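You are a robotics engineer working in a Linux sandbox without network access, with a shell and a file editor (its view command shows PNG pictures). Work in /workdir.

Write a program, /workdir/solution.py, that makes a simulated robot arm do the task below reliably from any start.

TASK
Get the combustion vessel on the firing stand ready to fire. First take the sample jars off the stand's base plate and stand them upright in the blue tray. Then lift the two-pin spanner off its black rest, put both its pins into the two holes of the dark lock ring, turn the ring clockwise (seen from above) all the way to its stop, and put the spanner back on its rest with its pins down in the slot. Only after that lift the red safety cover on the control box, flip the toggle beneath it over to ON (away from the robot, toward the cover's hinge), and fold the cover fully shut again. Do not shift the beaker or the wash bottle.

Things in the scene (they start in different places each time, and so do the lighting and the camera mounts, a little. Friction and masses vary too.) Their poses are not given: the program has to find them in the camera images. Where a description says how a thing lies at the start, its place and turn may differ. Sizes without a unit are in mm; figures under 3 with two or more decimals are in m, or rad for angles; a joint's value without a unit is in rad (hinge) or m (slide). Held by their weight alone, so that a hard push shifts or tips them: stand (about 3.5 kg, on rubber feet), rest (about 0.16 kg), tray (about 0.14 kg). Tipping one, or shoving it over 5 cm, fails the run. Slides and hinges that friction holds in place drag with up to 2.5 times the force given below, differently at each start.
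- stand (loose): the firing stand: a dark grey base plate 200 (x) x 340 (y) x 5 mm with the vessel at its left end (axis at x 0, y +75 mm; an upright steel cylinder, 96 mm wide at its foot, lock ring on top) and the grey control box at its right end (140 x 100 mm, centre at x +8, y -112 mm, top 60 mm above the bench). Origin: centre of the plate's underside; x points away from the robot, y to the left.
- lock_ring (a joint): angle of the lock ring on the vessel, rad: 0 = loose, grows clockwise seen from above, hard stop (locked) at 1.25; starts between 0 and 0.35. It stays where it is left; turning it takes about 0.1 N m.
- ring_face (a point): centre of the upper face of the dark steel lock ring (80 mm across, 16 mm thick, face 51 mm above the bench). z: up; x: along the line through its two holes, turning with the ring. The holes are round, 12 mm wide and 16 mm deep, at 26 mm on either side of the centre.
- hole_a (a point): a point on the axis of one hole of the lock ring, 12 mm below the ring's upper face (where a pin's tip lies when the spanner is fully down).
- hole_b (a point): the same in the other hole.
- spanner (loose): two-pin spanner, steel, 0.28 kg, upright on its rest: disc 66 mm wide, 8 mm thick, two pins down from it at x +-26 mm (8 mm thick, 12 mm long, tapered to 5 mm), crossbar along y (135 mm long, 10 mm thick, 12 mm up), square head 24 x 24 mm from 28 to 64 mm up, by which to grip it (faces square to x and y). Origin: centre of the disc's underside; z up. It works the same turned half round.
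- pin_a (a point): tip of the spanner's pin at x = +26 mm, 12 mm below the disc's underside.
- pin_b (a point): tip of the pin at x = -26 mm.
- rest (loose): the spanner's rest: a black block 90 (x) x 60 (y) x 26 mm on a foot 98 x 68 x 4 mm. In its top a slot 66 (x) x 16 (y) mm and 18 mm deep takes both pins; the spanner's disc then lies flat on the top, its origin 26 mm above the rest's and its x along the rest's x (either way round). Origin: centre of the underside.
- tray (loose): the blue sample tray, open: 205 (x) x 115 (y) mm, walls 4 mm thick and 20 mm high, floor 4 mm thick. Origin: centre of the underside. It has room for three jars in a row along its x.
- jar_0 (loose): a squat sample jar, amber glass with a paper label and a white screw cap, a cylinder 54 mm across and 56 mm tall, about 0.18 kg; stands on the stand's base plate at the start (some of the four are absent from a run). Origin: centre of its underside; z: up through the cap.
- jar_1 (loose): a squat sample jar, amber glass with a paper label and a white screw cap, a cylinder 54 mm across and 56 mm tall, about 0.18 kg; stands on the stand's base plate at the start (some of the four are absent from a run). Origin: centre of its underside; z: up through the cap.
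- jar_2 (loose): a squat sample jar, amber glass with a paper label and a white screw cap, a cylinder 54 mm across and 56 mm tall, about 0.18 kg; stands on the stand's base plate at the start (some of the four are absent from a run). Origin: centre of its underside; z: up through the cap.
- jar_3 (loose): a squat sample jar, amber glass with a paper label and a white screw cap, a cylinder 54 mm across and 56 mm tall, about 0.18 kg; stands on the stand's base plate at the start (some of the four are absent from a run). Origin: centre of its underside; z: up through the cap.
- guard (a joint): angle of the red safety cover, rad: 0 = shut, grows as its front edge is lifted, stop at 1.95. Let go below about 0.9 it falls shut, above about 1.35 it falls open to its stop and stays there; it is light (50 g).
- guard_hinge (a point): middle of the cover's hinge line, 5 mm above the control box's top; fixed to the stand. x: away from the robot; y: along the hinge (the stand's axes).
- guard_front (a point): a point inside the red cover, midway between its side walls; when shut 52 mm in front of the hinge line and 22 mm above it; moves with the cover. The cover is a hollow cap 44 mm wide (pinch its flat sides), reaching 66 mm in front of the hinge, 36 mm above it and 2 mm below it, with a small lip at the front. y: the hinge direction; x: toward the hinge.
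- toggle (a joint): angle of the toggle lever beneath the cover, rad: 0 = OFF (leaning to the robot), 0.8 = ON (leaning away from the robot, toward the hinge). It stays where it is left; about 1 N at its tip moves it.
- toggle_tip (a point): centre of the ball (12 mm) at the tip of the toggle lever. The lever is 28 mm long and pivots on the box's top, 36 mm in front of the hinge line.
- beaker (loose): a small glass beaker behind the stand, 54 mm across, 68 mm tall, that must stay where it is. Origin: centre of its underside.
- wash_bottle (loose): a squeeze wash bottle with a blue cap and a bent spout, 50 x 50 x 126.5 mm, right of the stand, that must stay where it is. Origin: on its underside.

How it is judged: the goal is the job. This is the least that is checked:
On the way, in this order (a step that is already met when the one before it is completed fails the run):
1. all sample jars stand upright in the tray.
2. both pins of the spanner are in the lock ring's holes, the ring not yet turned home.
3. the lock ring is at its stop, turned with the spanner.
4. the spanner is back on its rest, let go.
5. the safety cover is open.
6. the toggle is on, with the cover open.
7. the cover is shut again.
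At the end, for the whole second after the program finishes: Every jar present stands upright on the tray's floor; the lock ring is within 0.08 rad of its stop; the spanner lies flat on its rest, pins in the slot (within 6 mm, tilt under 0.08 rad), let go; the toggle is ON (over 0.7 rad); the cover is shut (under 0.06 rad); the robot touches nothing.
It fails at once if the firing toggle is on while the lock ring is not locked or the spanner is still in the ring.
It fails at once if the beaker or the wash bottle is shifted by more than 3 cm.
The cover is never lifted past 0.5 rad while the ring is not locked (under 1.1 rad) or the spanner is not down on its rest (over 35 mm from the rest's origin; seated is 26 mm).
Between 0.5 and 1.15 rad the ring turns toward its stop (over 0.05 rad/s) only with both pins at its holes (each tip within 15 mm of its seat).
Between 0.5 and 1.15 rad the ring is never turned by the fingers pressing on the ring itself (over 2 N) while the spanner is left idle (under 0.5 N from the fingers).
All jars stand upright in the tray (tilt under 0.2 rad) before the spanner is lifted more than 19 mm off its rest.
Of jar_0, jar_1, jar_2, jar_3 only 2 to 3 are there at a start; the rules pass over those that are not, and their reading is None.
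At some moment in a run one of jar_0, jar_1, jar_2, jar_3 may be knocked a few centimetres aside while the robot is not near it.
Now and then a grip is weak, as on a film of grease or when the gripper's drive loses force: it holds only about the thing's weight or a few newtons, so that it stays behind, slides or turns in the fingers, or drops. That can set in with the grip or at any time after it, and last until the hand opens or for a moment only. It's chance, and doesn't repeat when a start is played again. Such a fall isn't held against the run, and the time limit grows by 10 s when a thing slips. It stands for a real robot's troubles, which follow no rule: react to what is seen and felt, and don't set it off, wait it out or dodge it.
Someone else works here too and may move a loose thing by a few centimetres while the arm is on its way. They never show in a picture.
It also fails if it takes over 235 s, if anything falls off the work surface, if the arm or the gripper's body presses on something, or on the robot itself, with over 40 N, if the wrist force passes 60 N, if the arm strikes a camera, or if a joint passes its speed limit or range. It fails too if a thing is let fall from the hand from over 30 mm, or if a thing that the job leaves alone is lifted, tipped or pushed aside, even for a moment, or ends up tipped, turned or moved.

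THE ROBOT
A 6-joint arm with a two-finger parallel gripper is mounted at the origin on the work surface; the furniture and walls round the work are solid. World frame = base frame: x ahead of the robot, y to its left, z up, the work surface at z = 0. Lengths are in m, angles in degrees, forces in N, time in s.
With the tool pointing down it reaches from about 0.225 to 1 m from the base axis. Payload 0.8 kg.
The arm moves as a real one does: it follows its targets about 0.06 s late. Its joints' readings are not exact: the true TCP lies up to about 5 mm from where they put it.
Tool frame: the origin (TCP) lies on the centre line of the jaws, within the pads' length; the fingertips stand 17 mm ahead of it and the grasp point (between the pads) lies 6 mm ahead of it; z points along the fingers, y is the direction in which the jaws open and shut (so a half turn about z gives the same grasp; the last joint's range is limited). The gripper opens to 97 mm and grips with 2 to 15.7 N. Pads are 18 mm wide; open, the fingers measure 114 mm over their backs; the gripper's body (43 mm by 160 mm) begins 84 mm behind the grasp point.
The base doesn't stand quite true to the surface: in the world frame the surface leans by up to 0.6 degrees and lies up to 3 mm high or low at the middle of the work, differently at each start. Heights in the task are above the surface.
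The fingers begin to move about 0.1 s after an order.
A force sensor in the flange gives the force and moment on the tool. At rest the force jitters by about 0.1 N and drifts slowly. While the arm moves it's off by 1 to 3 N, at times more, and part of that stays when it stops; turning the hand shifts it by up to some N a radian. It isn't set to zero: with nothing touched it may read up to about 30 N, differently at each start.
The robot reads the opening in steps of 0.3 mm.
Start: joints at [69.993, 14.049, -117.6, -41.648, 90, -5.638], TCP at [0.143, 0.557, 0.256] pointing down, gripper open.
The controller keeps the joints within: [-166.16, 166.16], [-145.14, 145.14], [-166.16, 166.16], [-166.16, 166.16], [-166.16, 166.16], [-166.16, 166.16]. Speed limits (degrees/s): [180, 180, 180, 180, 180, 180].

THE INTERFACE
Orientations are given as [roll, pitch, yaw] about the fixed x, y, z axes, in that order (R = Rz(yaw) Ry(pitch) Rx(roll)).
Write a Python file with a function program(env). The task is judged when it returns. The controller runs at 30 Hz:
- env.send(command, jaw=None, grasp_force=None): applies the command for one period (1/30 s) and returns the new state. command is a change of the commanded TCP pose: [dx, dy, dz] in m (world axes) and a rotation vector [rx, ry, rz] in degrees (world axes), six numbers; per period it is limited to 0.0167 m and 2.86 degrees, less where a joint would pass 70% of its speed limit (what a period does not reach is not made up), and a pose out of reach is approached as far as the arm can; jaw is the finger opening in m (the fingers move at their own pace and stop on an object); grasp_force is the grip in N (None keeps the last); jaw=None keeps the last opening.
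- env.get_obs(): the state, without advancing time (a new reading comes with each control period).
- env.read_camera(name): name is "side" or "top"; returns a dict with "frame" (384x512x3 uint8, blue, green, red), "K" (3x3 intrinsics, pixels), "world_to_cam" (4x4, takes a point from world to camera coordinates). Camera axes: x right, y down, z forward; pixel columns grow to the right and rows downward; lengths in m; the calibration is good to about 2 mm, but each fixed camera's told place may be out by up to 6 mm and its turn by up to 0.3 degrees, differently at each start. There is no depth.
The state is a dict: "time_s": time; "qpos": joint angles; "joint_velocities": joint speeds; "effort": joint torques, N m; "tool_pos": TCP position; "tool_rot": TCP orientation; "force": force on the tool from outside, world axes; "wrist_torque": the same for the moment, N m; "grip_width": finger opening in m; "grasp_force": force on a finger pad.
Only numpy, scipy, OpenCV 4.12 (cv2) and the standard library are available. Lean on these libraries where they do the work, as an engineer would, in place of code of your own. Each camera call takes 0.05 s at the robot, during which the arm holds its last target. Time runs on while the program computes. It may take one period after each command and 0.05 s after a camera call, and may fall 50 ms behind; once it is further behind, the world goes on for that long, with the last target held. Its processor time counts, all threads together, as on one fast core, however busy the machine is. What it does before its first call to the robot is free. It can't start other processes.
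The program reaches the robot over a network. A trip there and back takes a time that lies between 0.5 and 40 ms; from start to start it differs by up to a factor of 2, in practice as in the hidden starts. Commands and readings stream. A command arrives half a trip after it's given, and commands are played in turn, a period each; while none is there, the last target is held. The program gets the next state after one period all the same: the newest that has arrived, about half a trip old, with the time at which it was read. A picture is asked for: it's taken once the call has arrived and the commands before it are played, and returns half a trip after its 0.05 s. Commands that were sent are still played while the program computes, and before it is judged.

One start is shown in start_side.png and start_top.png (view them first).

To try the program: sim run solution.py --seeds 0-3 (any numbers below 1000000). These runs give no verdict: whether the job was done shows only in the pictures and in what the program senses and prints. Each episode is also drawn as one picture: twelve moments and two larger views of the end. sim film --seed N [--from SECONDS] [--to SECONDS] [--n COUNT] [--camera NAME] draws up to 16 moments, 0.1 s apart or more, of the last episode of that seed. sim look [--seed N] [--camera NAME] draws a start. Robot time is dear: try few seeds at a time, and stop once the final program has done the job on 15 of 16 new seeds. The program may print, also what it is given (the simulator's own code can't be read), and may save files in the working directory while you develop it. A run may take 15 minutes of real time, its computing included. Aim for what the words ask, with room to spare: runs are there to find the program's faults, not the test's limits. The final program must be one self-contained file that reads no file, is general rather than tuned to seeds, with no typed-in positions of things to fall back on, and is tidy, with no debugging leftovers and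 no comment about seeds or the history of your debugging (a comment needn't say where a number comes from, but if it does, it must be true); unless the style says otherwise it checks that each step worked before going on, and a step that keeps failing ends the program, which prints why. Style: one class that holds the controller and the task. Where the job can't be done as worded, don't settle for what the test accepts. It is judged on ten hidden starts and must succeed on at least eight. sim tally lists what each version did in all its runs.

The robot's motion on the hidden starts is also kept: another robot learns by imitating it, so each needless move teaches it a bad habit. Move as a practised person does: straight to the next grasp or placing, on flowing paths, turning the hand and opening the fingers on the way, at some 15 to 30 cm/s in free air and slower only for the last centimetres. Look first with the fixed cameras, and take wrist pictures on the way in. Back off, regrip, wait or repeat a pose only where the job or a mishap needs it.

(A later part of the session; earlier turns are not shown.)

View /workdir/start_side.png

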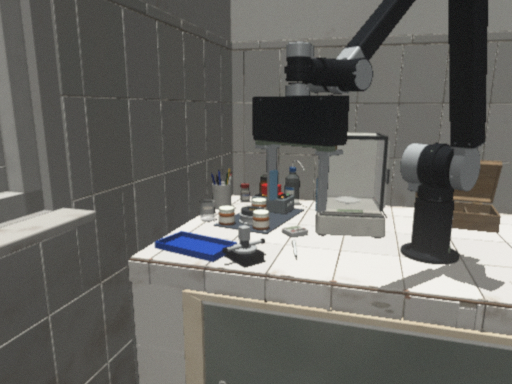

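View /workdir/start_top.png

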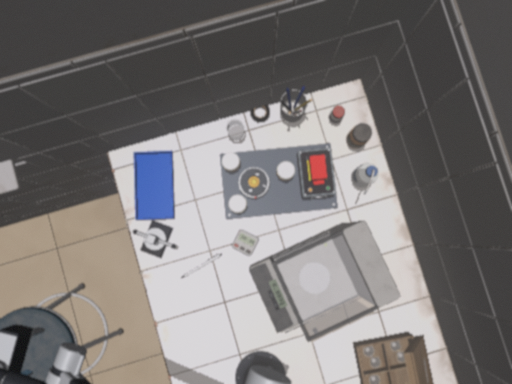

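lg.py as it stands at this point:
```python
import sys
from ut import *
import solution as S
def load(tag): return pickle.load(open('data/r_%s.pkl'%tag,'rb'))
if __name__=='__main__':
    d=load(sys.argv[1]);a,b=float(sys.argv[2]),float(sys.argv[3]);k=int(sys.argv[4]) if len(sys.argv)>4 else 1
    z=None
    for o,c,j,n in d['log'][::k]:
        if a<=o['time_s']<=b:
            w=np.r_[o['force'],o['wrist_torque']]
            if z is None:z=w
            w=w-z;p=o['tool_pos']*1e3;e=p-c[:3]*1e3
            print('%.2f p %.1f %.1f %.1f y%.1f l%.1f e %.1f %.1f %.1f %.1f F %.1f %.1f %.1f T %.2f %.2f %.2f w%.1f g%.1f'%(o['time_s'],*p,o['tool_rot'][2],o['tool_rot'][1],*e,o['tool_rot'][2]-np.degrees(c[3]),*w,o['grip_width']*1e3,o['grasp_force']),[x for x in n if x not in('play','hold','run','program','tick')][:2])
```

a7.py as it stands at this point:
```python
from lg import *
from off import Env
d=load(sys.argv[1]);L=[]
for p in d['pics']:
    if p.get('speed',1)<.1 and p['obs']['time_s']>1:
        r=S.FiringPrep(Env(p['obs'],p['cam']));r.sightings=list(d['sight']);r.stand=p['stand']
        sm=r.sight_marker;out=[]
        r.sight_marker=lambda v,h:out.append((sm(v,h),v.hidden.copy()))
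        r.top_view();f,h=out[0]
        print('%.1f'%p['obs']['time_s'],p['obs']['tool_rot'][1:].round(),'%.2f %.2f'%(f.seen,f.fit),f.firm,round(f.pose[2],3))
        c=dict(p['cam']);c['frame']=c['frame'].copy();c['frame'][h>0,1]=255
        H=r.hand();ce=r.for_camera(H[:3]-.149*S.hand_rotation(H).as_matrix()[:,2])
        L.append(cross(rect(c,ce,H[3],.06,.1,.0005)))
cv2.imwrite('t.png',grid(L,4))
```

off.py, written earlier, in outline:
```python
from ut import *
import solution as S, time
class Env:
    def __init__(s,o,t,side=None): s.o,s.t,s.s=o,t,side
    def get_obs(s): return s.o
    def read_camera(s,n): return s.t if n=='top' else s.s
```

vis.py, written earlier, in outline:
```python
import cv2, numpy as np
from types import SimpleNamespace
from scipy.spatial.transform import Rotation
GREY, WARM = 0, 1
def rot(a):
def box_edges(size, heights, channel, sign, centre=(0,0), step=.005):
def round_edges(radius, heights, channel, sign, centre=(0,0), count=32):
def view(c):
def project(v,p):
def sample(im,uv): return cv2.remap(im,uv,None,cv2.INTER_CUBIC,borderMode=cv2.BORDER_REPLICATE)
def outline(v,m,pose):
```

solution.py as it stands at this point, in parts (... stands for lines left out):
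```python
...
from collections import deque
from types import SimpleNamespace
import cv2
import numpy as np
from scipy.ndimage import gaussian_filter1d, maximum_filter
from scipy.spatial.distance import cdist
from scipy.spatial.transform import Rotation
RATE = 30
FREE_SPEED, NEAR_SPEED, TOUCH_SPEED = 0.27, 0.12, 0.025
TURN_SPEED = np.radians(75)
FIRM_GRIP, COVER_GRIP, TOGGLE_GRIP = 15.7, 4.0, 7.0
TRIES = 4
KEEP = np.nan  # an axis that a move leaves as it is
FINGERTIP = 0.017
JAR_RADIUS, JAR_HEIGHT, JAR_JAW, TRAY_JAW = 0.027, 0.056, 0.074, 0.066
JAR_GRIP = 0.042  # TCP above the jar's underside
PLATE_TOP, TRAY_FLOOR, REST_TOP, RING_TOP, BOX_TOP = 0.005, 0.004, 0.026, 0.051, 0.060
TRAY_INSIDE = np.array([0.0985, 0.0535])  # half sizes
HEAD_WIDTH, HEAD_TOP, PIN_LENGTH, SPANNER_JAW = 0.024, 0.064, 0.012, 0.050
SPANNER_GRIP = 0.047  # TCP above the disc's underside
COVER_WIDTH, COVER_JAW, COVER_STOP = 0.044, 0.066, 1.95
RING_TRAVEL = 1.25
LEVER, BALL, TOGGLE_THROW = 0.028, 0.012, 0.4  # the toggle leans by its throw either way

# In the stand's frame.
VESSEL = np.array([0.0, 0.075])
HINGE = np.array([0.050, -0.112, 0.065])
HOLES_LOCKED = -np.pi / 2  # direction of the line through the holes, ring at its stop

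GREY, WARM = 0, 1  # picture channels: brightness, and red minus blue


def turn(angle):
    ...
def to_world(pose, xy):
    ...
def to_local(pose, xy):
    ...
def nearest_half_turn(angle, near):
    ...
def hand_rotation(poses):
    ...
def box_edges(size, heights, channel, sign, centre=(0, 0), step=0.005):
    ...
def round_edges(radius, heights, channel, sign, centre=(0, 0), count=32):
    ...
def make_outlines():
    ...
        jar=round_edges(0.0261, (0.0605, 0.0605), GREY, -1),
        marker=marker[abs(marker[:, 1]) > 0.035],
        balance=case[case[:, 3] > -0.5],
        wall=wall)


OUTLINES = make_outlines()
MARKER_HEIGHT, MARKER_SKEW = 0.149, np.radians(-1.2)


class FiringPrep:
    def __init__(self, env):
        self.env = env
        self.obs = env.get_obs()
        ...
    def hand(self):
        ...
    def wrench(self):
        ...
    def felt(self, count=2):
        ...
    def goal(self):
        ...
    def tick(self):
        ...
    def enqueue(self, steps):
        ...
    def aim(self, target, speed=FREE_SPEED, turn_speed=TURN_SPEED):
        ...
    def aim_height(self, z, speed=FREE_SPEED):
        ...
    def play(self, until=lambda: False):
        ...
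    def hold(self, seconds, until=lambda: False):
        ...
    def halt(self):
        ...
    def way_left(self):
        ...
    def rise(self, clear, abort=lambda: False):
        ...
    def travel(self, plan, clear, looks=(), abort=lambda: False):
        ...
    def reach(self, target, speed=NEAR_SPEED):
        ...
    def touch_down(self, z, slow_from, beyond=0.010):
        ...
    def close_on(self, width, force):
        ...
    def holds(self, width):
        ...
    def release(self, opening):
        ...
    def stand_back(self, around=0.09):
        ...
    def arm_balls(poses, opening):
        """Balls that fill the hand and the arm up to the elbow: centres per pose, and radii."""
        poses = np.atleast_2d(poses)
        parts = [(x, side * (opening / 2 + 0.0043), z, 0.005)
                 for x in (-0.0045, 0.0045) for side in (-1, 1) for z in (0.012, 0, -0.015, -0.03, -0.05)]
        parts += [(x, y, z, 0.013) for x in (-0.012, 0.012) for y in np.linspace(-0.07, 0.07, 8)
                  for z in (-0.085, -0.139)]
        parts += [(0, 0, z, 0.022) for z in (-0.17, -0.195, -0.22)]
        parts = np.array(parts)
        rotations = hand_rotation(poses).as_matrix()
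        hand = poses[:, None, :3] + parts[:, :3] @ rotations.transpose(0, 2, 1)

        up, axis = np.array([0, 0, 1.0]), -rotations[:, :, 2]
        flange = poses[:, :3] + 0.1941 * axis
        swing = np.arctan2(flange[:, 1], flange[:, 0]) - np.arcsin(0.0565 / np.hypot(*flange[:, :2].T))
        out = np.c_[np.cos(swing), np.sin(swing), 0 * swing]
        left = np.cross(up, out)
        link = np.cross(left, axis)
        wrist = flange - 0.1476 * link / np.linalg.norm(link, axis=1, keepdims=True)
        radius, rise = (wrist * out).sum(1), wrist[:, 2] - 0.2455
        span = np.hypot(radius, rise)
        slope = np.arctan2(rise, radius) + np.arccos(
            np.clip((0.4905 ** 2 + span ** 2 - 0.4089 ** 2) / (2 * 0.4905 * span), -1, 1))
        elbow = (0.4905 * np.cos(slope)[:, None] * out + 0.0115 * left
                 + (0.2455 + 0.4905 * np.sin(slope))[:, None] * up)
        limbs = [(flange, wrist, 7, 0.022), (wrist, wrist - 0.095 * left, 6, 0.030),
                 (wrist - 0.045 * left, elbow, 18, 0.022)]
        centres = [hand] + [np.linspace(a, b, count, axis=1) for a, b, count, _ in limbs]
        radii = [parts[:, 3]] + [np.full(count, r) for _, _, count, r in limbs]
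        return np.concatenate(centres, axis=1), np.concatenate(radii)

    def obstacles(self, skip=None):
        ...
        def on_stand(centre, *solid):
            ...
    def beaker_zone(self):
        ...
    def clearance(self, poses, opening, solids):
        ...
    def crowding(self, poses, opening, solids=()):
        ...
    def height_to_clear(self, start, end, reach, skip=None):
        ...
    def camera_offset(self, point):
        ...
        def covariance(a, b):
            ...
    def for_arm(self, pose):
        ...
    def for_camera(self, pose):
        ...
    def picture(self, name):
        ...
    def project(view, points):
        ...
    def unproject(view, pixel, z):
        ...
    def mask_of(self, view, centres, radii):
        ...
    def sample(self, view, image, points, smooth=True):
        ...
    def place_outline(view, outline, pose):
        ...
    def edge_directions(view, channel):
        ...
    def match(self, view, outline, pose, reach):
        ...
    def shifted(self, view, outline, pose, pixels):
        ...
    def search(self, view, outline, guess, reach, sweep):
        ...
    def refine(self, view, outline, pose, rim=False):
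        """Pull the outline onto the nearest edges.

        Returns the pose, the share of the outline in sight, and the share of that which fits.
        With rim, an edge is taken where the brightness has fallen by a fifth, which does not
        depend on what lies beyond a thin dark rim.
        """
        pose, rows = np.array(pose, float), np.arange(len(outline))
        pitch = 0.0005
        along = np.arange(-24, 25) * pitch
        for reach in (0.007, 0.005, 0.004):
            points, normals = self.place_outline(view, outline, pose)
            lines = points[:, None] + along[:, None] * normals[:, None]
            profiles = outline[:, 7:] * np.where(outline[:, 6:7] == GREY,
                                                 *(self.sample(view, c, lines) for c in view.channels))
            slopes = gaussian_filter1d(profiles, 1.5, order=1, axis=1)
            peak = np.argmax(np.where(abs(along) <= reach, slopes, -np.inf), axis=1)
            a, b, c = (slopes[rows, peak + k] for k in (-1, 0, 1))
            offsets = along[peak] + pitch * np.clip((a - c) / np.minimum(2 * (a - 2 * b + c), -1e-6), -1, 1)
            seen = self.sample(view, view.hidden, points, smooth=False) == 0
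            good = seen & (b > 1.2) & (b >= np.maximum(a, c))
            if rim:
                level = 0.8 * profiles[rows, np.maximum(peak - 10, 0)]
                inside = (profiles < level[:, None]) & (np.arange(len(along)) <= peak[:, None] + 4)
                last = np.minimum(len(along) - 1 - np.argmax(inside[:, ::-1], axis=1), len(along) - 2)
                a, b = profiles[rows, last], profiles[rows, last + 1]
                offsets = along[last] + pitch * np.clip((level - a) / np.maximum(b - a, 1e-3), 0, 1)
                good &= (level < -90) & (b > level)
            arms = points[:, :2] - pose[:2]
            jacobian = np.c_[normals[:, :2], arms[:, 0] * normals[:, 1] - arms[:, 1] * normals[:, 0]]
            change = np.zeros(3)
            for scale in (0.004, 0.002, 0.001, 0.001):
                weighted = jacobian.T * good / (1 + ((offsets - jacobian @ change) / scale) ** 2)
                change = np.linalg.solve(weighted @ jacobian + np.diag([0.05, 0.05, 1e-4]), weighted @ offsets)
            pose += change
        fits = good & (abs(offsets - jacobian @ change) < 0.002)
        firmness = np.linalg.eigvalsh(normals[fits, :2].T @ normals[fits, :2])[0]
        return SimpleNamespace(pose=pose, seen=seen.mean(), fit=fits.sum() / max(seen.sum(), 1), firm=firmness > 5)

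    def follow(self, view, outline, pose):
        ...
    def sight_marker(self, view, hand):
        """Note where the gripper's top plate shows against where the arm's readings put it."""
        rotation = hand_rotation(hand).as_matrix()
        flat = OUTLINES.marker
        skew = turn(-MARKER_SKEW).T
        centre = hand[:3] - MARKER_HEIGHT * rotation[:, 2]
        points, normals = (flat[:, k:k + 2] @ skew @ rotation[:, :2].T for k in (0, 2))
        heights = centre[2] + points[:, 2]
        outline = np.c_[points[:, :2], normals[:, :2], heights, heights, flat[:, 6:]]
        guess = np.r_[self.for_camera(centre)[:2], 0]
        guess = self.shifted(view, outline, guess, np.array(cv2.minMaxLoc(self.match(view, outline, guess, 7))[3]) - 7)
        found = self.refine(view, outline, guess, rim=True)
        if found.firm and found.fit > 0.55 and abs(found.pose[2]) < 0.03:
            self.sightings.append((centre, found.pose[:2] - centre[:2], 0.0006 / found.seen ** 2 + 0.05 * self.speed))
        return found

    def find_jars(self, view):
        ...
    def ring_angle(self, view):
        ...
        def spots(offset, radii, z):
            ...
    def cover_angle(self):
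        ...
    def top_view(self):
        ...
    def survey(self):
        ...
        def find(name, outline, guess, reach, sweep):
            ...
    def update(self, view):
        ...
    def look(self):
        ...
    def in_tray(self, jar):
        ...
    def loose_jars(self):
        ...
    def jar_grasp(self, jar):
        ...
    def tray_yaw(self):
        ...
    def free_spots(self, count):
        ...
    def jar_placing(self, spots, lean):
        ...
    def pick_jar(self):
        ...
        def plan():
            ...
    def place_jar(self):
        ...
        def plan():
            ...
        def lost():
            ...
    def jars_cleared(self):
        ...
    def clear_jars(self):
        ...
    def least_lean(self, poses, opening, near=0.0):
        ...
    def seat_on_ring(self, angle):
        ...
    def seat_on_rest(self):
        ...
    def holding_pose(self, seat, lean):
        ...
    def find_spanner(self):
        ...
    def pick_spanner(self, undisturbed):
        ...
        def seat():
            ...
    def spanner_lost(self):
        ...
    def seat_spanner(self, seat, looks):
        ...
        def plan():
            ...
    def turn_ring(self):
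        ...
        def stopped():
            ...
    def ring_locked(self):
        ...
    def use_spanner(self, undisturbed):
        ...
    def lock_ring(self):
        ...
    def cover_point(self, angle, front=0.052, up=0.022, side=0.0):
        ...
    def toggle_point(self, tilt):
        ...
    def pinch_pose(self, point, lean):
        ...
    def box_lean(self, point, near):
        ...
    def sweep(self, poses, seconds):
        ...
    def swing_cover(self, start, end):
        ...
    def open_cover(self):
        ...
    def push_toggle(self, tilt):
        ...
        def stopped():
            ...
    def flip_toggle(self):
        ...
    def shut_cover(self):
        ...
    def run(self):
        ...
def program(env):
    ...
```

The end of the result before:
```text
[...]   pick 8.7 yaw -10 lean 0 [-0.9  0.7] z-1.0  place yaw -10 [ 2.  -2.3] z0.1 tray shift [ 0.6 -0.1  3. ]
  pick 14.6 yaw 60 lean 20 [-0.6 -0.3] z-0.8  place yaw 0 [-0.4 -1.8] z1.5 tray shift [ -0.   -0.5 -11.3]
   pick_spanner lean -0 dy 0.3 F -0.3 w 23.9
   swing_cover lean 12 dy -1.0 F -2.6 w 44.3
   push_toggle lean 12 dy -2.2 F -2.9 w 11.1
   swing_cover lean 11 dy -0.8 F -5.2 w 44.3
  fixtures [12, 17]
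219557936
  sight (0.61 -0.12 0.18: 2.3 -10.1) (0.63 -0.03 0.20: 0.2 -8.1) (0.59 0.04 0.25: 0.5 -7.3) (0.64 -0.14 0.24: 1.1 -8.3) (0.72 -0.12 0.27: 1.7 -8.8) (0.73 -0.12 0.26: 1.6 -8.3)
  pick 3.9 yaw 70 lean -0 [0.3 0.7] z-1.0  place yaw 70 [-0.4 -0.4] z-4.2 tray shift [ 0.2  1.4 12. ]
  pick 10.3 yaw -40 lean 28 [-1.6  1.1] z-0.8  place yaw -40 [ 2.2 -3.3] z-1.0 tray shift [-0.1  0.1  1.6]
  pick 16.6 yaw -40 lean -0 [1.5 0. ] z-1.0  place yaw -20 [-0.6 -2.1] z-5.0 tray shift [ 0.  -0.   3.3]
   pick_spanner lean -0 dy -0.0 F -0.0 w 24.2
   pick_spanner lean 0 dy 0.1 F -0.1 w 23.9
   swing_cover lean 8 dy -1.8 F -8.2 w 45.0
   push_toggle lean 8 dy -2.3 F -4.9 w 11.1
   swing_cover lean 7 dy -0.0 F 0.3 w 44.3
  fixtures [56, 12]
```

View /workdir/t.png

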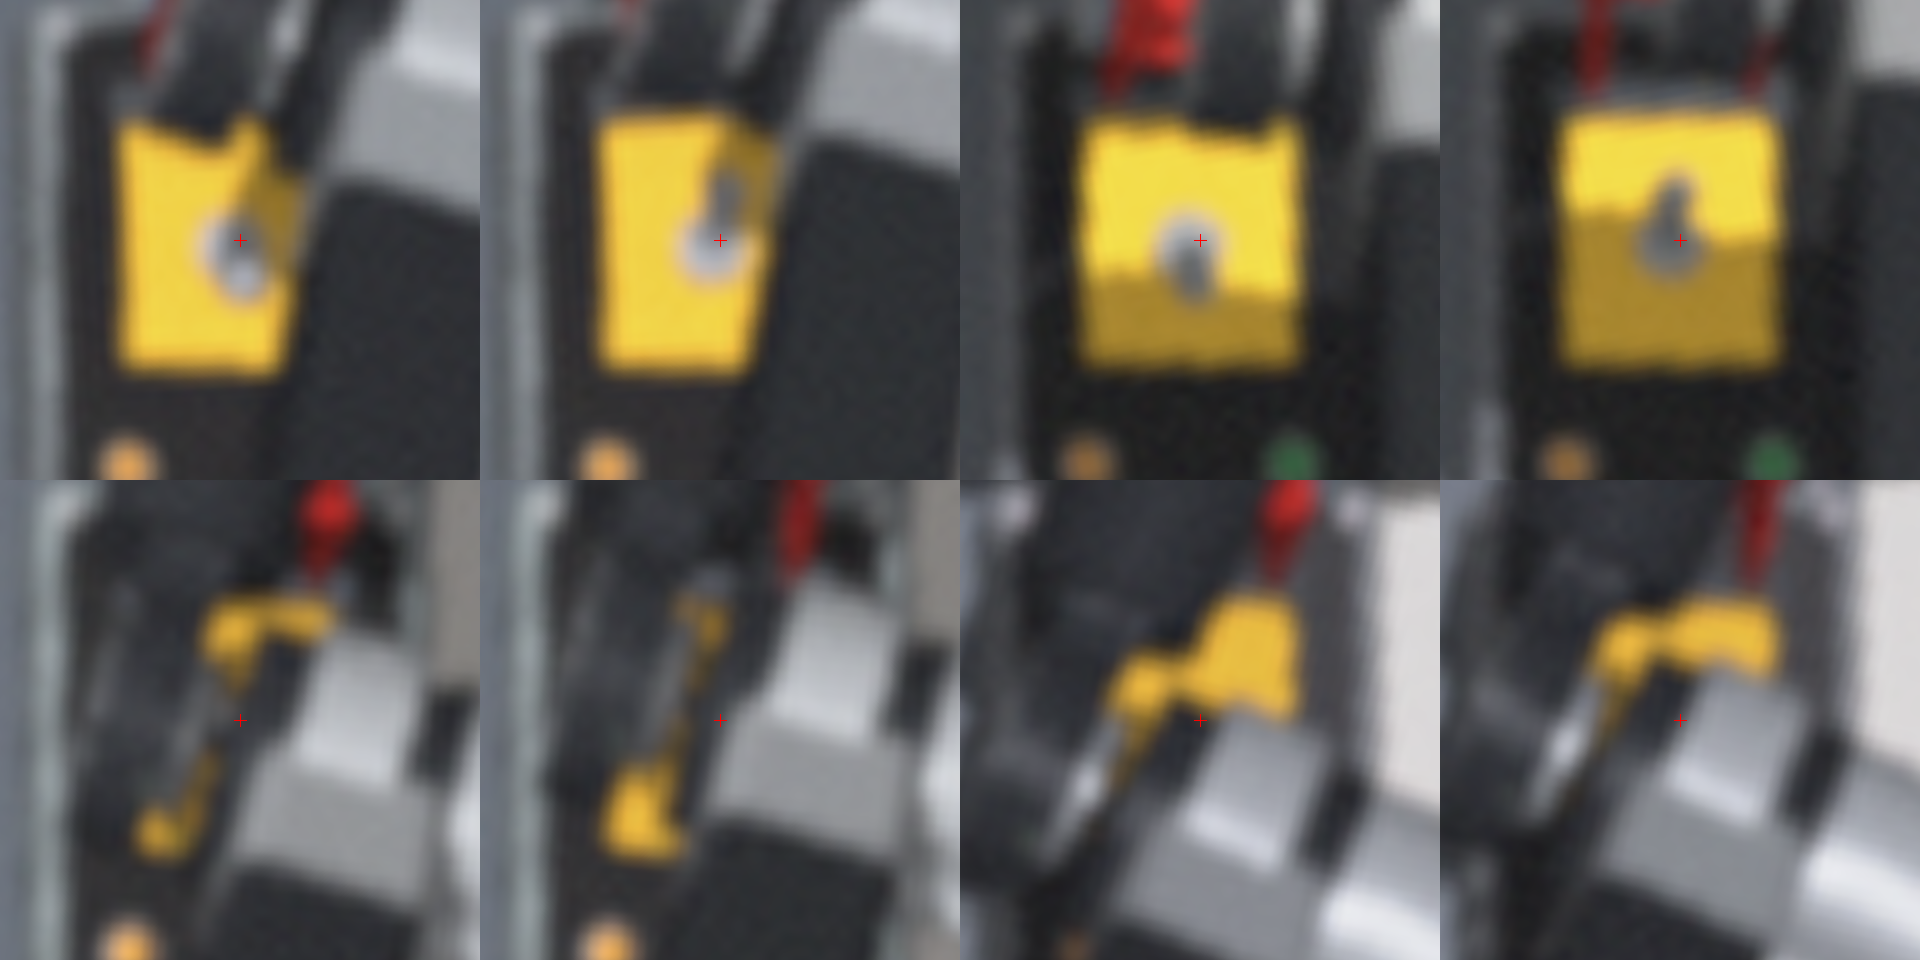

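```bash
cd /workdir; python3 lg.py 219557936 5.6 7.2 | grep -E "touch|release" | tail -22;  python3 a7.py 219556909; cat > a9.py <<'E'
from off import *
L=[]
for d in starts():
    r=S.FiringPrep(Env(d['obs'],d['top'][0],d['side'][0]));v=r.picture('side');H=r.hand();Rm=S.hand_rotation(H).as_matrix()
    # rectify on the near long face / finger plane
    yy,zz=np.meshgrid(np.arange(-.11,.11,.00025),np.arange(-.17,.035,.00025))
    side=np.sign((v.eye-H[:3])@Rm[:,0])
    out=[]
    for x in (.0215*side,.009*side):
        p=H[:3]+x*Rm[:,0]+yy[...,None]*Rm[:,1]+zz[...,None]*Rm[:,2]
        out.append(cv2.remap(v.frame,r.project(v,p),None,cv2.INTER_CUBIC))
    im=np.vstack([out[0][:420],out[1][420:]]).astype(np.float32);L.append(im)
ref=L[0].mean(2)[40:400,80:800];A=[]
for im in L:
    s=cv2.matchTemplate(im.mean(2),ref[20:-20,60:-60],cv2.TM_CCOEFF_NORMED);u,w=cv2.minMaxLoc(s)[3];A.append((u-140,w-60))
A=np.array(A,float);print(A.T/4,A.mean(0)/4);A-=A.mean(0)
M=np.mean([cv2.warpAffine(im,np.float32([[1,0,-a[0]],[0,1,-a[1]]]),im.shape[1::-1]) for im,a in zip(L,A)],0).astype(np.uint8)
for z in (-.149,-.078,0,.017): cv2.line(M,(0,int((z+.17)*4000)),(880,int((z+.17)*4000)),(0,0,255))
for y in (-.08,0,.08,-.0483,.0483): cv2.line(M,(int((y+.11)*4000),0),(int((y+.11)*4000),820),(0,255,0))
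cv2.imwrite('s.png',cv2.resize(M,None,fx=1.5,fy=1.5))
E
python3 a9.py
```

View /workdir/s.png

View /workdir/t.png

```text
6.50 p 329.9 301.5 82.2 y70.1 l-0.6 e 1.2 2.2 12.2 0.1 F -1.4 0.6 0.3 T -0.00 0.02 0.02 w53.6 g15.7 ['touch_down', 'place_jar']
6.53 p 329.9 301.5 77.9 y70.1 l-0.6 e 1.2 2.1 11.9 0.1 F -2.0 0.8 0.1 T 0.00 0.02 0.02 w53.6 g15.7 ['touch_down', 'place_jar']
6.57 p 329.9 301.5 73.8 y70.1 l-0.6 e 1.2 2.1 11.8 0.1 F -1.1 1.2 0.3 T -0.00 0.01 0.01 w53.6 g15.7 ['touch_down', 'place_jar']
6.60 p 329.9 301.5 69.8 y70.1 l-0.6 e 1.2 2.1 11.6 0.1 F -0.6 0.7 1.5 T -0.01 0.01 0.01 w53.6 g15.7 ['touch_down', 'place_jar']
6.63 p 329.9 301.5 65.8 y70.1 l-0.6 e 1.2 2.1 10.6 0.1 F -0.1 1.9 0.2 T -0.00 0.01 0.02 w53.6 g15.7 ['touch_down', 'place_jar']
6.67 p 329.8 301.4 61.9 y70.1 l-0.5 e 1.1 2.0 9.0 0.1 F -0.5 1.6 -0.4 T 0.02 0.01 0.01 w53.6 g15.7 ['touch_down', 'place_jar']
6.70 p 329.6 301.3 58.6 y70.1 l-0.4 e 0.9 1.9 7.1 0.1 F -1.1 1.5 -0.7 T -0.00 0.02 0.02 w53.6 g15.7 ['touch_down', 'place_jar']
6.73 p 329.3 301.1 55.9 y70.1 l-0.4 e 0.6 1.7 5.5 0.1 F -0.6 1.1 -0.4 T -0.00 0.02 0.01 w53.6 g15.7 ['touch_down', 'place_jar']
6.77 p 329.2 301.0 53.9 y70.1 l-0.3 e 0.5 1.6 4.3 0.1 F -0.4 1.4 -0.3 T -0.00 0.00 0.01 w53.6 g15.7 ['touch_down', 'place_jar']
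6.80 p 329.1 300.8 52.6 y70.1 l-0.3 e 0.4 1.5 3.8 0.1 F -1.1 0.4 -0.8 T -0.00 0.02 0.02 w53.6 g15.7 ['touch_down', 'place_jar']
6.83 p 329.1 300.8 51.8 y70.1 l-0.3 e 0.4 1.4 3.8 0.1 F -1.6 0.7 -0.4 T -0.00 0.01 0.02 w53.6 g15.7 ['touch_down', 'place_jar']
6.87 p 329.2 300.9 51.1 y70.1 l-0.3 e 0.5 1.5 3.9 0.1 F -1.1 0.6 -0.4 T 0.00 0.01 0.02 w53.6 g15.7 ['touch_down', 'place_jar']
6.90 p 329.2 300.9 50.3 y70.1 l-0.3 e 0.5 1.5 3.9 0.1 F -0.9 0.7 -0.4 T 0.00 0.01 0.02 w53.6 g15.7 ['touch_down', 'place_jar']
6.93 p 329.3 300.9 49.5 y70.1 l-0.3 e 0.6 1.5 3.9 0.1 F -0.9 0.7 -0.0 T 0.00 0.02 0.02 w53.6 g15.7 ['touch_down', 'place_jar']
6.97 p 329.2 300.8 48.7 y70.1 l-0.3 e 0.5 1.5 3.9 0.1 F -0.9 1.1 -0.1 T 0.00 0.01 0.01 w53.6 g15.7 ['touch_down', 'place_jar']
7.00 p 329.2 300.8 47.7 y70.1 l-0.3 e 0.5 1.4 3.7 0.1 F -0.6 0.4 0.2 T 0.00 0.00 0.02 w53.6 g15.7 ['touch_down', 'place_jar']
7.03 p 329.1 300.7 46.7 y70.1 l-0.3 e 0.4 1.3 3.5 0.1 F -0.9 0.1 -0.1 T 0.00 -0.00 0.02 w53.6 g15.7 ['touch_down', 'place_jar']
7.07 p 329.0 300.6 45.7 y70.1 l-0.3 e 0.3 1.3 3.3 0.1 F -0.8 0.2 0.4 T -0.00 -0.00 0.01 w53.6 g15.7 ['touch_down', 'place_jar']
7.10 p 328.9 300.6 44.7 y70.1 l-0.2 e 0.2 1.2 3.1 0.1 F -0.6 0.7 -0.1 T -0.01 0.01 0.01 w53.6 g15.7 ['touch_down', 'place_jar']
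7.13 p 328.8 300.5 43.7 y70.1 l-0.2 e 0.1 1.1 2.9 0.1 F -0.4 0.5 -1.1 T 0.00 0.01 0.01 w53.6 g15.7 ['touch_down', 'place_jar']
7.17 p 328.8 300.5 42.8 y70.1 l-0.2 e 0.1 1.1 2.8 0.1 F -1.1 0.4 -0.4 T -0.01 0.01 0.02 w53.6 g15.7 ['touch_down', 'place_jar']
7.20 p 328.8 300.5 41.9 y70.1 l-0.2 e 0.1 1.1 2.7 0.1 F -1.9 -1.1 7.8 T -0.16 0.35 0.01 w53.6 g15.6 ['touch_down', 'place_jar']
2.8 [-0. 90.] 0.56 0.64 True -0.01
4.0 [-0. 90.] 0.57 0.62 True 0.011
6.3 [-0. 90.] 0.70 0.57 True -0.013
8.3 [12. 70.] 0.57 0.75 True 0.004
9.1 [12. 70.] 0.60 0.71 True -0.003
12.6 [12. 70.] 0.79 0.64 True -0.001
14.8 [-0. 80.] 0.83 0.67 True -0.008
23.7 [ 0. 80.] 0.81 0.63 True -0.006
26.8 [ 28. -12.] 1.00 0.66 True 0.004
28.5 [ 28. -12.] 1.00 0.86 True 0.004
29.5 [ 28. -12.] 1.00 0.66 True 0.006
31.6 [ 28. -12.] 1.00 0.96 True 0.004
[[  0.    -1.25   0.     4.25  -2.25  -0.5   -2.     4.25  -3.25   3.75  13.     3.25   1.5   -4.5    0.75  -2.5 ]
 [  0.    -5.75  -9.75  -2.5   -7.5   -1.75  -8.    -7.25 -10.     1.25 -10.    -4.75  -7.5   -8.25  -4.25  -4.  ]] [ 0.9062 -5.625 ]
```

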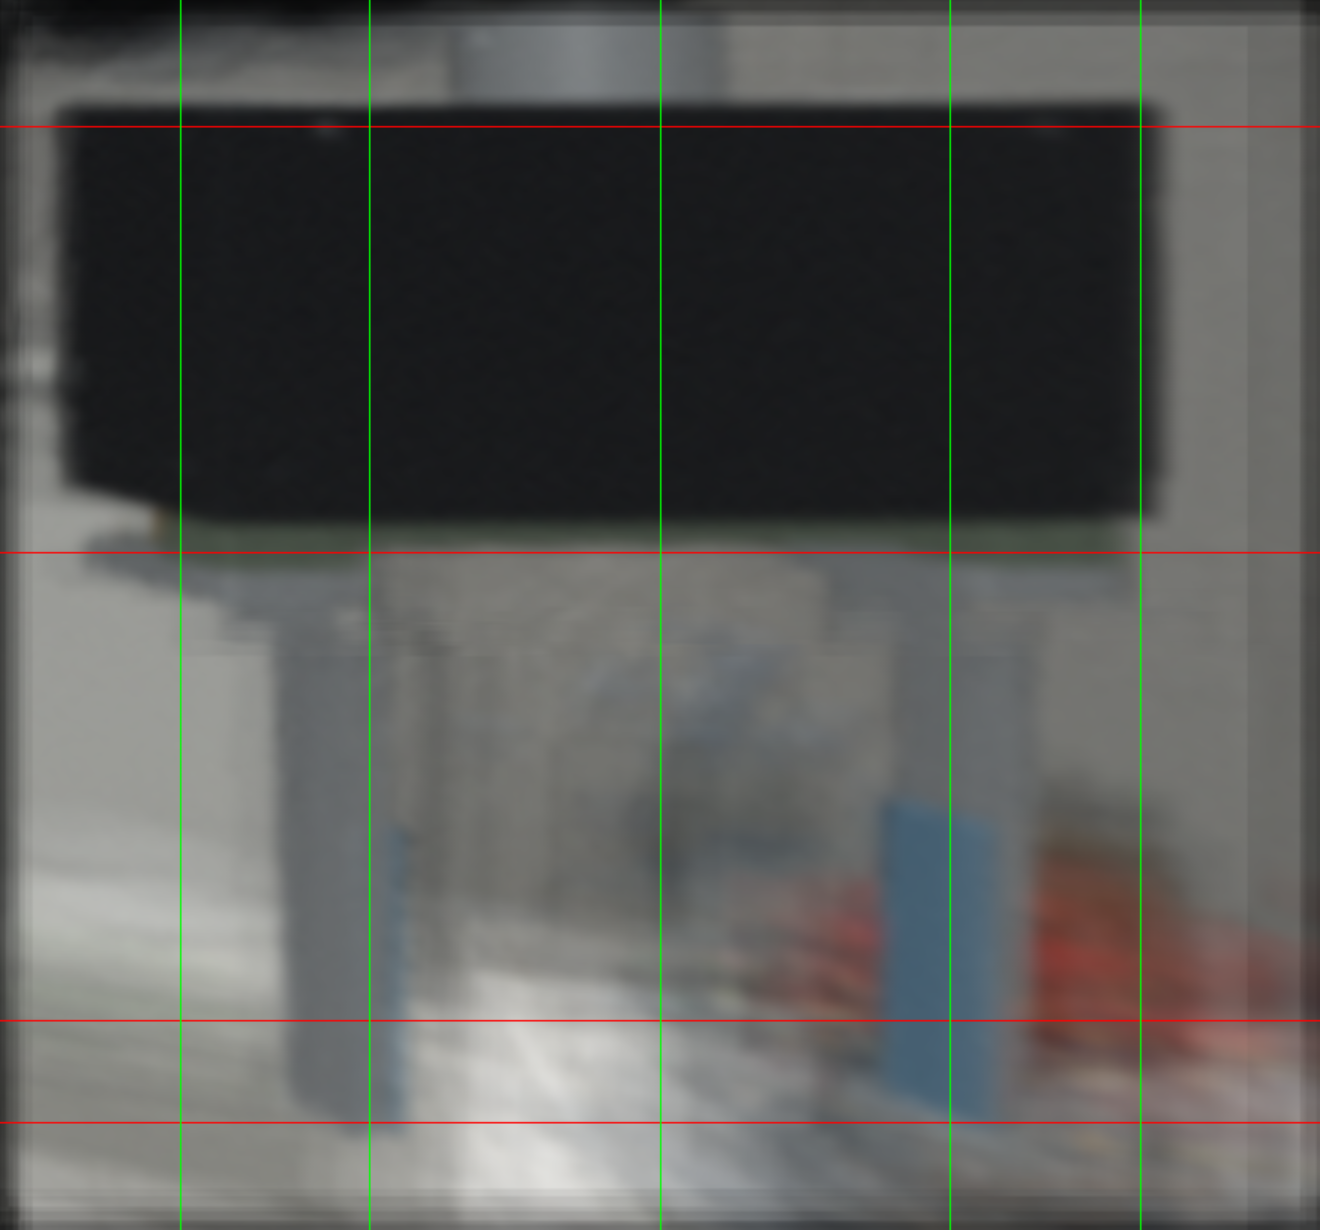

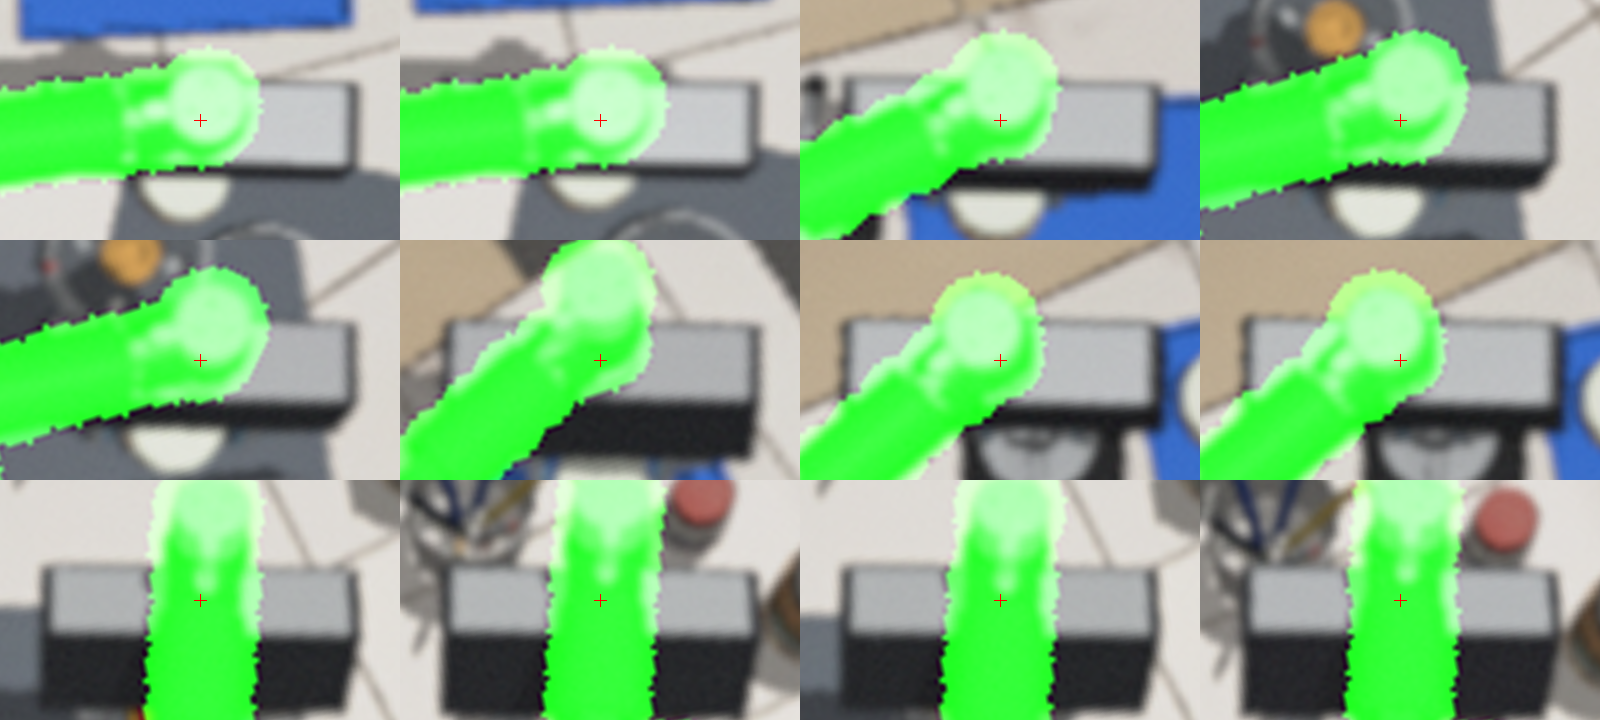

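```bash
cd /workdir; cat > ed.py <<'E'
s=open('solution.py').read()
def rep(a,b):
    global s
    assert s.count(a)>=1,a
    s=s.replace(a,b)
def between(a,b,new):
    global s
    i=s.index(a);j=s.index(b,i);s=s[:i]+new+s[j:]
def save(): open('solution.py','w').write(s)
E
python3 - <<'E'
from ed import *
rep("MARKER_HEIGHT, MARKER_SKEW = 0.149","MARKER_HEIGHT, MARKER_SKEW = 0.153")
rep("np.diag([0.05, 0.05, 1e-4])","np.diag([0.05, 0.05, 0.1 if rim else 1e-4])")
rep("for z in (-0.085, -0.139)]","for z in (-0.082, -0.143)]")
rep("found.fit > 0.55 and abs(found.pose[2]) < 0.03","found.fit > 0.45 and abs(found.pose[2]) < 0.02")
rep("0.0006 / found.seen ** 2 +","0.0006 / found.seen +")
rep("HINGE = np.array([0.050, -0.112","HINGE = np.array([0.051, -0.112")
save()
E
cat > a10.py <<'E'
from lg import *
from off import Env
import vis
res=[];
for tag in sys.argv[1:]:
  d=load(tag);print(tag)
  for p in d['pics']:
    if p.get('speed',1)<.1 and p['obs']['time_s']>1:
        r=S.FiringPrep(Env(p['obs'],p['cam']));r.stand=p['stand']
        rf=r.refine;out=[]
        def refine(v,m,pose,rim=False):
            f=rf(v,m,pose,rim);vv=vis.view(p['cam']);vv.hidden=v.hidden.astype(np.float32);_,e,ok,seen=vis.refine(vv,m,f.pose,True);out.append((f,e,ok,seen));return f
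        r.refine=refine;r.top_view();f,e,ok,seen=out[0];m=S.OUTLINES.marker
        if f.seen>.9: res.append([np.median(e[ok&(m[:,2]!=0)]),np.median(e[ok&(m[:,2]==0)]),f.pose[2]])
        print('  %.1f'%p['obs']['time_s'],p['obs']['tool_pos'].round(2),p['obs']['tool_rot'][1:].round(),'v%.2f seen %.2f fit %.2f'%(p['speed'],f.seen,f.fit),f.firm,round(f.pose[2],3),(r.sightings[0][1]*1e3).round(1) if r.sightings else '-----')
print(np.mean(res,0)*1e3,np.std(res,0)*1e3)
E
python3 a10.py 219557297 219556909 219557541 219557936
```

```text
219557297
  3.0 [0.53 0.05 0.1 ] [ 12. -10.] v0.04 seen 1.00 fit 0.81 True 0.002 [ 4.  -2.4]
  3.9 [0.52 0.05 0.05] [ 12. -10.] v0.01 seen 1.00 fit 0.83 True 0.002 [ 4.1 -2.8]
  6.6 [0.34 0.28 0.05] [ 12. -10.] v0.03 seen 0.97 fit 0.78 True 0.001 [ 6.  -0.7]
  9.5 [0.65 0.05 0.05] [ 0. -0.] v0.00 seen 1.00 fit 0.71 True -0.0 [ 3.9 -3.5]
  13.0 [0.4  0.3  0.04] [ 0. -0.] v0.02 seen 0.96 fit 0.85 True -0.001 [ 5.7 -0.5]
  16.1 [ 0.63 -0.09  0.05] [ -0. -40.] v0.00 seen 1.00 fit 0.83 True 0.001 [ 2.4 -3.3]
  19.8 [0.46 0.28 0.05] [ -0. -40.] v0.02 seen 0.80 fit 0.82 True 0.002 [ 5.7 -1.4]
  21.8 [0.53 0.29 0.13] [ 2. 59.] v0.05 seen 0.89 fit 0.61 True -0.013 [ 5.2 -0.4]
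  23.3 [0.57 0.29 0.07] [  4. 110.] v0.00 seen 0.67 fit 0.49 True 0.0 [ 5.7 -2.4]
  32.2 [0.57 0.29 0.07] [  4. 110.] v0.02 seen 0.67 fit 0.49 True 0.0 [ 5.9 -2.3]
  35.5 [ 0.57 -0.19  0.09] [24. -3.] v0.00 seen 0.99 fit 0.80 True 0.0 [ 2.6 -3.5]
  37.2 [ 0.66 -0.2   0.12] [24. -3.] v0.01 seen 0.99 fit 0.68 True -0.0 [ 2.9 -4.3]
  38.1 [ 0.58 -0.19  0.09] [24. -3.] v0.01 seen 0.99 fit 0.78 True 0.001 [ 2.7 -3.4]
  40.2 [ 0.67 -0.2   0.11] [24. -3.] v0.01 seen 1.00 fit 0.70 True 0.001 [ 2.9 -4.1]
219556909
  2.8 [0.53 0.14 0.13] [-0. 90.] v0.04 seen 0.69 fit 0.52 True -0.001 [-4.9  4.3]
  4.0 [0.53 0.14 0.05] [-0. 90.] v0.00 seen 0.69 fit 0.52 True 0.001 [-4.2  4.6]
  6.3 [0.48 0.29 0.04] [-0. 90.] v0.02 seen 0.77 fit 0.54 True -0.001 [-2.7  4.4]
  8.3 [ 0.57 -0.03  0.1 ] [12. 70.] v0.04 seen 0.61 fit 0.67 True 0.001 [-5.5  5.3]
  9.1 [ 0.57 -0.04  0.05] [12. 70.] v0.00 seen 0.63 fit 0.64 True 0.0 [-5.   4.9]
  12.6 [0.56 0.29 0.04] [12. 70.] v0.02 seen 0.84 fit 0.61 True -0.001 [-2.4  4.4]
  14.8 [0.37 0.29 0.07] [-0. 80.] v0.00 seen 0.87 fit 0.66 True -0.004 [-2.8  5.4]
  23.7 [0.37 0.29 0.07] [ 0. 80.] v0.02 seen 0.86 fit 0.67 True -0.006 [-2.   5.2]
  26.8 [ 0.54 -0.12  0.09] [ 28. -12.] v0.00 seen 1.00 fit 0.66 True 0.003 [-4.4  3.8]
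  28.5 [ 0.62 -0.14  0.12] [ 28. -12.] v0.03 seen 1.00 fit 0.86 True 0.004 [-4.8  3.6]
  29.5 [ 0.55 -0.12  0.09] [ 28. -12.] v0.01 seen 1.00 fit 0.66 True 0.004 [-4.3  4.1]
  31.6 [ 0.63 -0.14  0.11] [ 28. -12.] v0.01 seen 1.00 fit 0.96 True 0.003 [-4.4  3.4]
219557541
  2.9 [0.53 0.11 0.13] [-0.  0.] v0.04 seen 1.00 fit 0.87 True 0.005 [ 4.8 -0.9]
  4.0 [0.52 0.11 0.05] [-0. -0.] v0.00 seen 1.00 fit 0.76 True 0.006 [ 5.  -0.7]
  6.3 [0.56 0.29 0.05] [-0.  0.] v0.03 seen 0.97 fit 0.75 True 0.008 [ 6.3 -0.3]
  8.8 [0.65 0.   0.05] [  0. -10.] v0.00 seen 1.00 fit 0.70 True 0.001 [ 4.6 -2.1]
  12.2 [0.5  0.27 0.04] [ -0. -10.] v0.02 seen 0.99 fit 0.54 True -0.0 [ 6.5 -0.2]
  14.8 [ 0.55 -0.04  0.05] [20. 60.] v0.00 seen 0.63 fit 0.98 True -0.004 [ 4.9 -0.4]
  18.1 [0.62 0.27 0.05] [20. -0.] v0.01 seen 0.97 fit 0.76 True 0.005 [ 7.5 -1.6]
  20.6 [0.38 0.29 0.08] [-0. 67.] v0.00 seen 0.86 fit 0.73 True -0.006 [5.7 0.7]
  29.2 [0.38 0.3  0.07] [ 0. 68.] v0.01 seen 0.83 fit 0.74 True -0.005 [6.3 0.3]
  32.4 [ 0.6  -0.13  0.09] [12.  3.] v0.00 seen 1.00 fit 0.83 True 0.003 [ 4.2 -2.3]
  34.1 [ 0.68 -0.13  0.12] [12.  3.] v0.02 seen 1.00 fit 0.76 True 0.0 [ 4.7 -2.9]
  35.1 [ 0.6  -0.13  0.09] [12.  3.] v0.01 seen 1.00 fit 0.66 True 0.002 [ 4.2 -2. ]
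  37.2 [ 0.69 -0.13  0.11] [12.  3.] v0.01 seen 1.00 fit 0.74 True 0.003 [ 4.7 -2.7]
219557936
  3.2 [0.63 0.1  0.1 ] [-0. 70.] v0.04 seen 0.69 fit 0.62 True 0.0 [-0.1 -7.1]
  4.1 [0.63 0.1  0.05] [-0. 70.] v0.00 seen 0.69 fit 0.58 True 0.0 [ 0.4 -7.8]
  7.4 [0.33 0.3  0.04] [ 0. 70.] v0.02 seen 0.84 fit 1.00 True 0.001 [ 1.  -6.4]
  10.4 [ 0.55 -0.07  0.05] [ 28. -40.] v0.00 seen 0.99 fit 0.90 True 0.006 [ 0.4 -8.6]
  14.0 [0.45 0.3  0.04] [ 28. -40.] v0.03 seen 0.77 fit 0.65 True 0.006 [ 1.2 -8.8]
  16.8 [ 0.63 -0.03  0.05] [ -0. -40.] v0.00 seen 1.00 fit 0.83 True 0.007 [-0.3 -8. ]
  20.8 [0.39 0.32 0.04] [  0. -20.] v0.04 seen 0.90 fit 0.90 True 0.007 [ 0.7 -6.6]
  23.8 [0.56 0.29 0.07] [-0. 94.] v0.00 seen 0.53 fit 0.65 True -0.0 [ 0.6 -7.2]
  31.6 [0.41 0.23 0.16] [-0.  0.] v0.03 seen 0.93 fit 0.86 True 0.005 [ 0.8 -6.8]
  31.6 [0.41 0.23 0.16] [-0.  0.] v0.03 seen 0.94 fit 0.86 True 0.004 [ 0.7 -6.8]
  33.7 [0.59 0.04 0.1 ] [-0.  7.] v0.00 seen 0.99 fit 1.00 True 0.005 [ 0.1 -7.4]
  37.8 [0.56 0.29 0.07] [-0. 94.] v0.02 seen 0.51 fit 0.67 True -0.0 [ 0.5 -7.2]
  40.9 [ 0.62 -0.14  0.09] [ 8. 11.] v0.00 seen 0.93 fit 0.80 True 0.004 [-0.1 -8. ]
  42.6 [ 0.7  -0.13  0.12] [ 8. 11.] v0.01 seen 0.94 fit 0.68 True 0.003 [ 0.3 -8.5]
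  43.6 [ 0.63 -0.14  0.09] [ 8. 11.] v0.01 seen 0.93 fit 0.82 True 0.003 [-0.2 -7.9]
  45.6 [ 0.71 -0.13  0.11] [ 8. 11.] v0.01 seen 0.94 fit 0.73 True 0.006 [ 0.2 -8. ]
[ 0.1115 -0.3687  2.9868] [0.1826 0.3374 2.2857]
```

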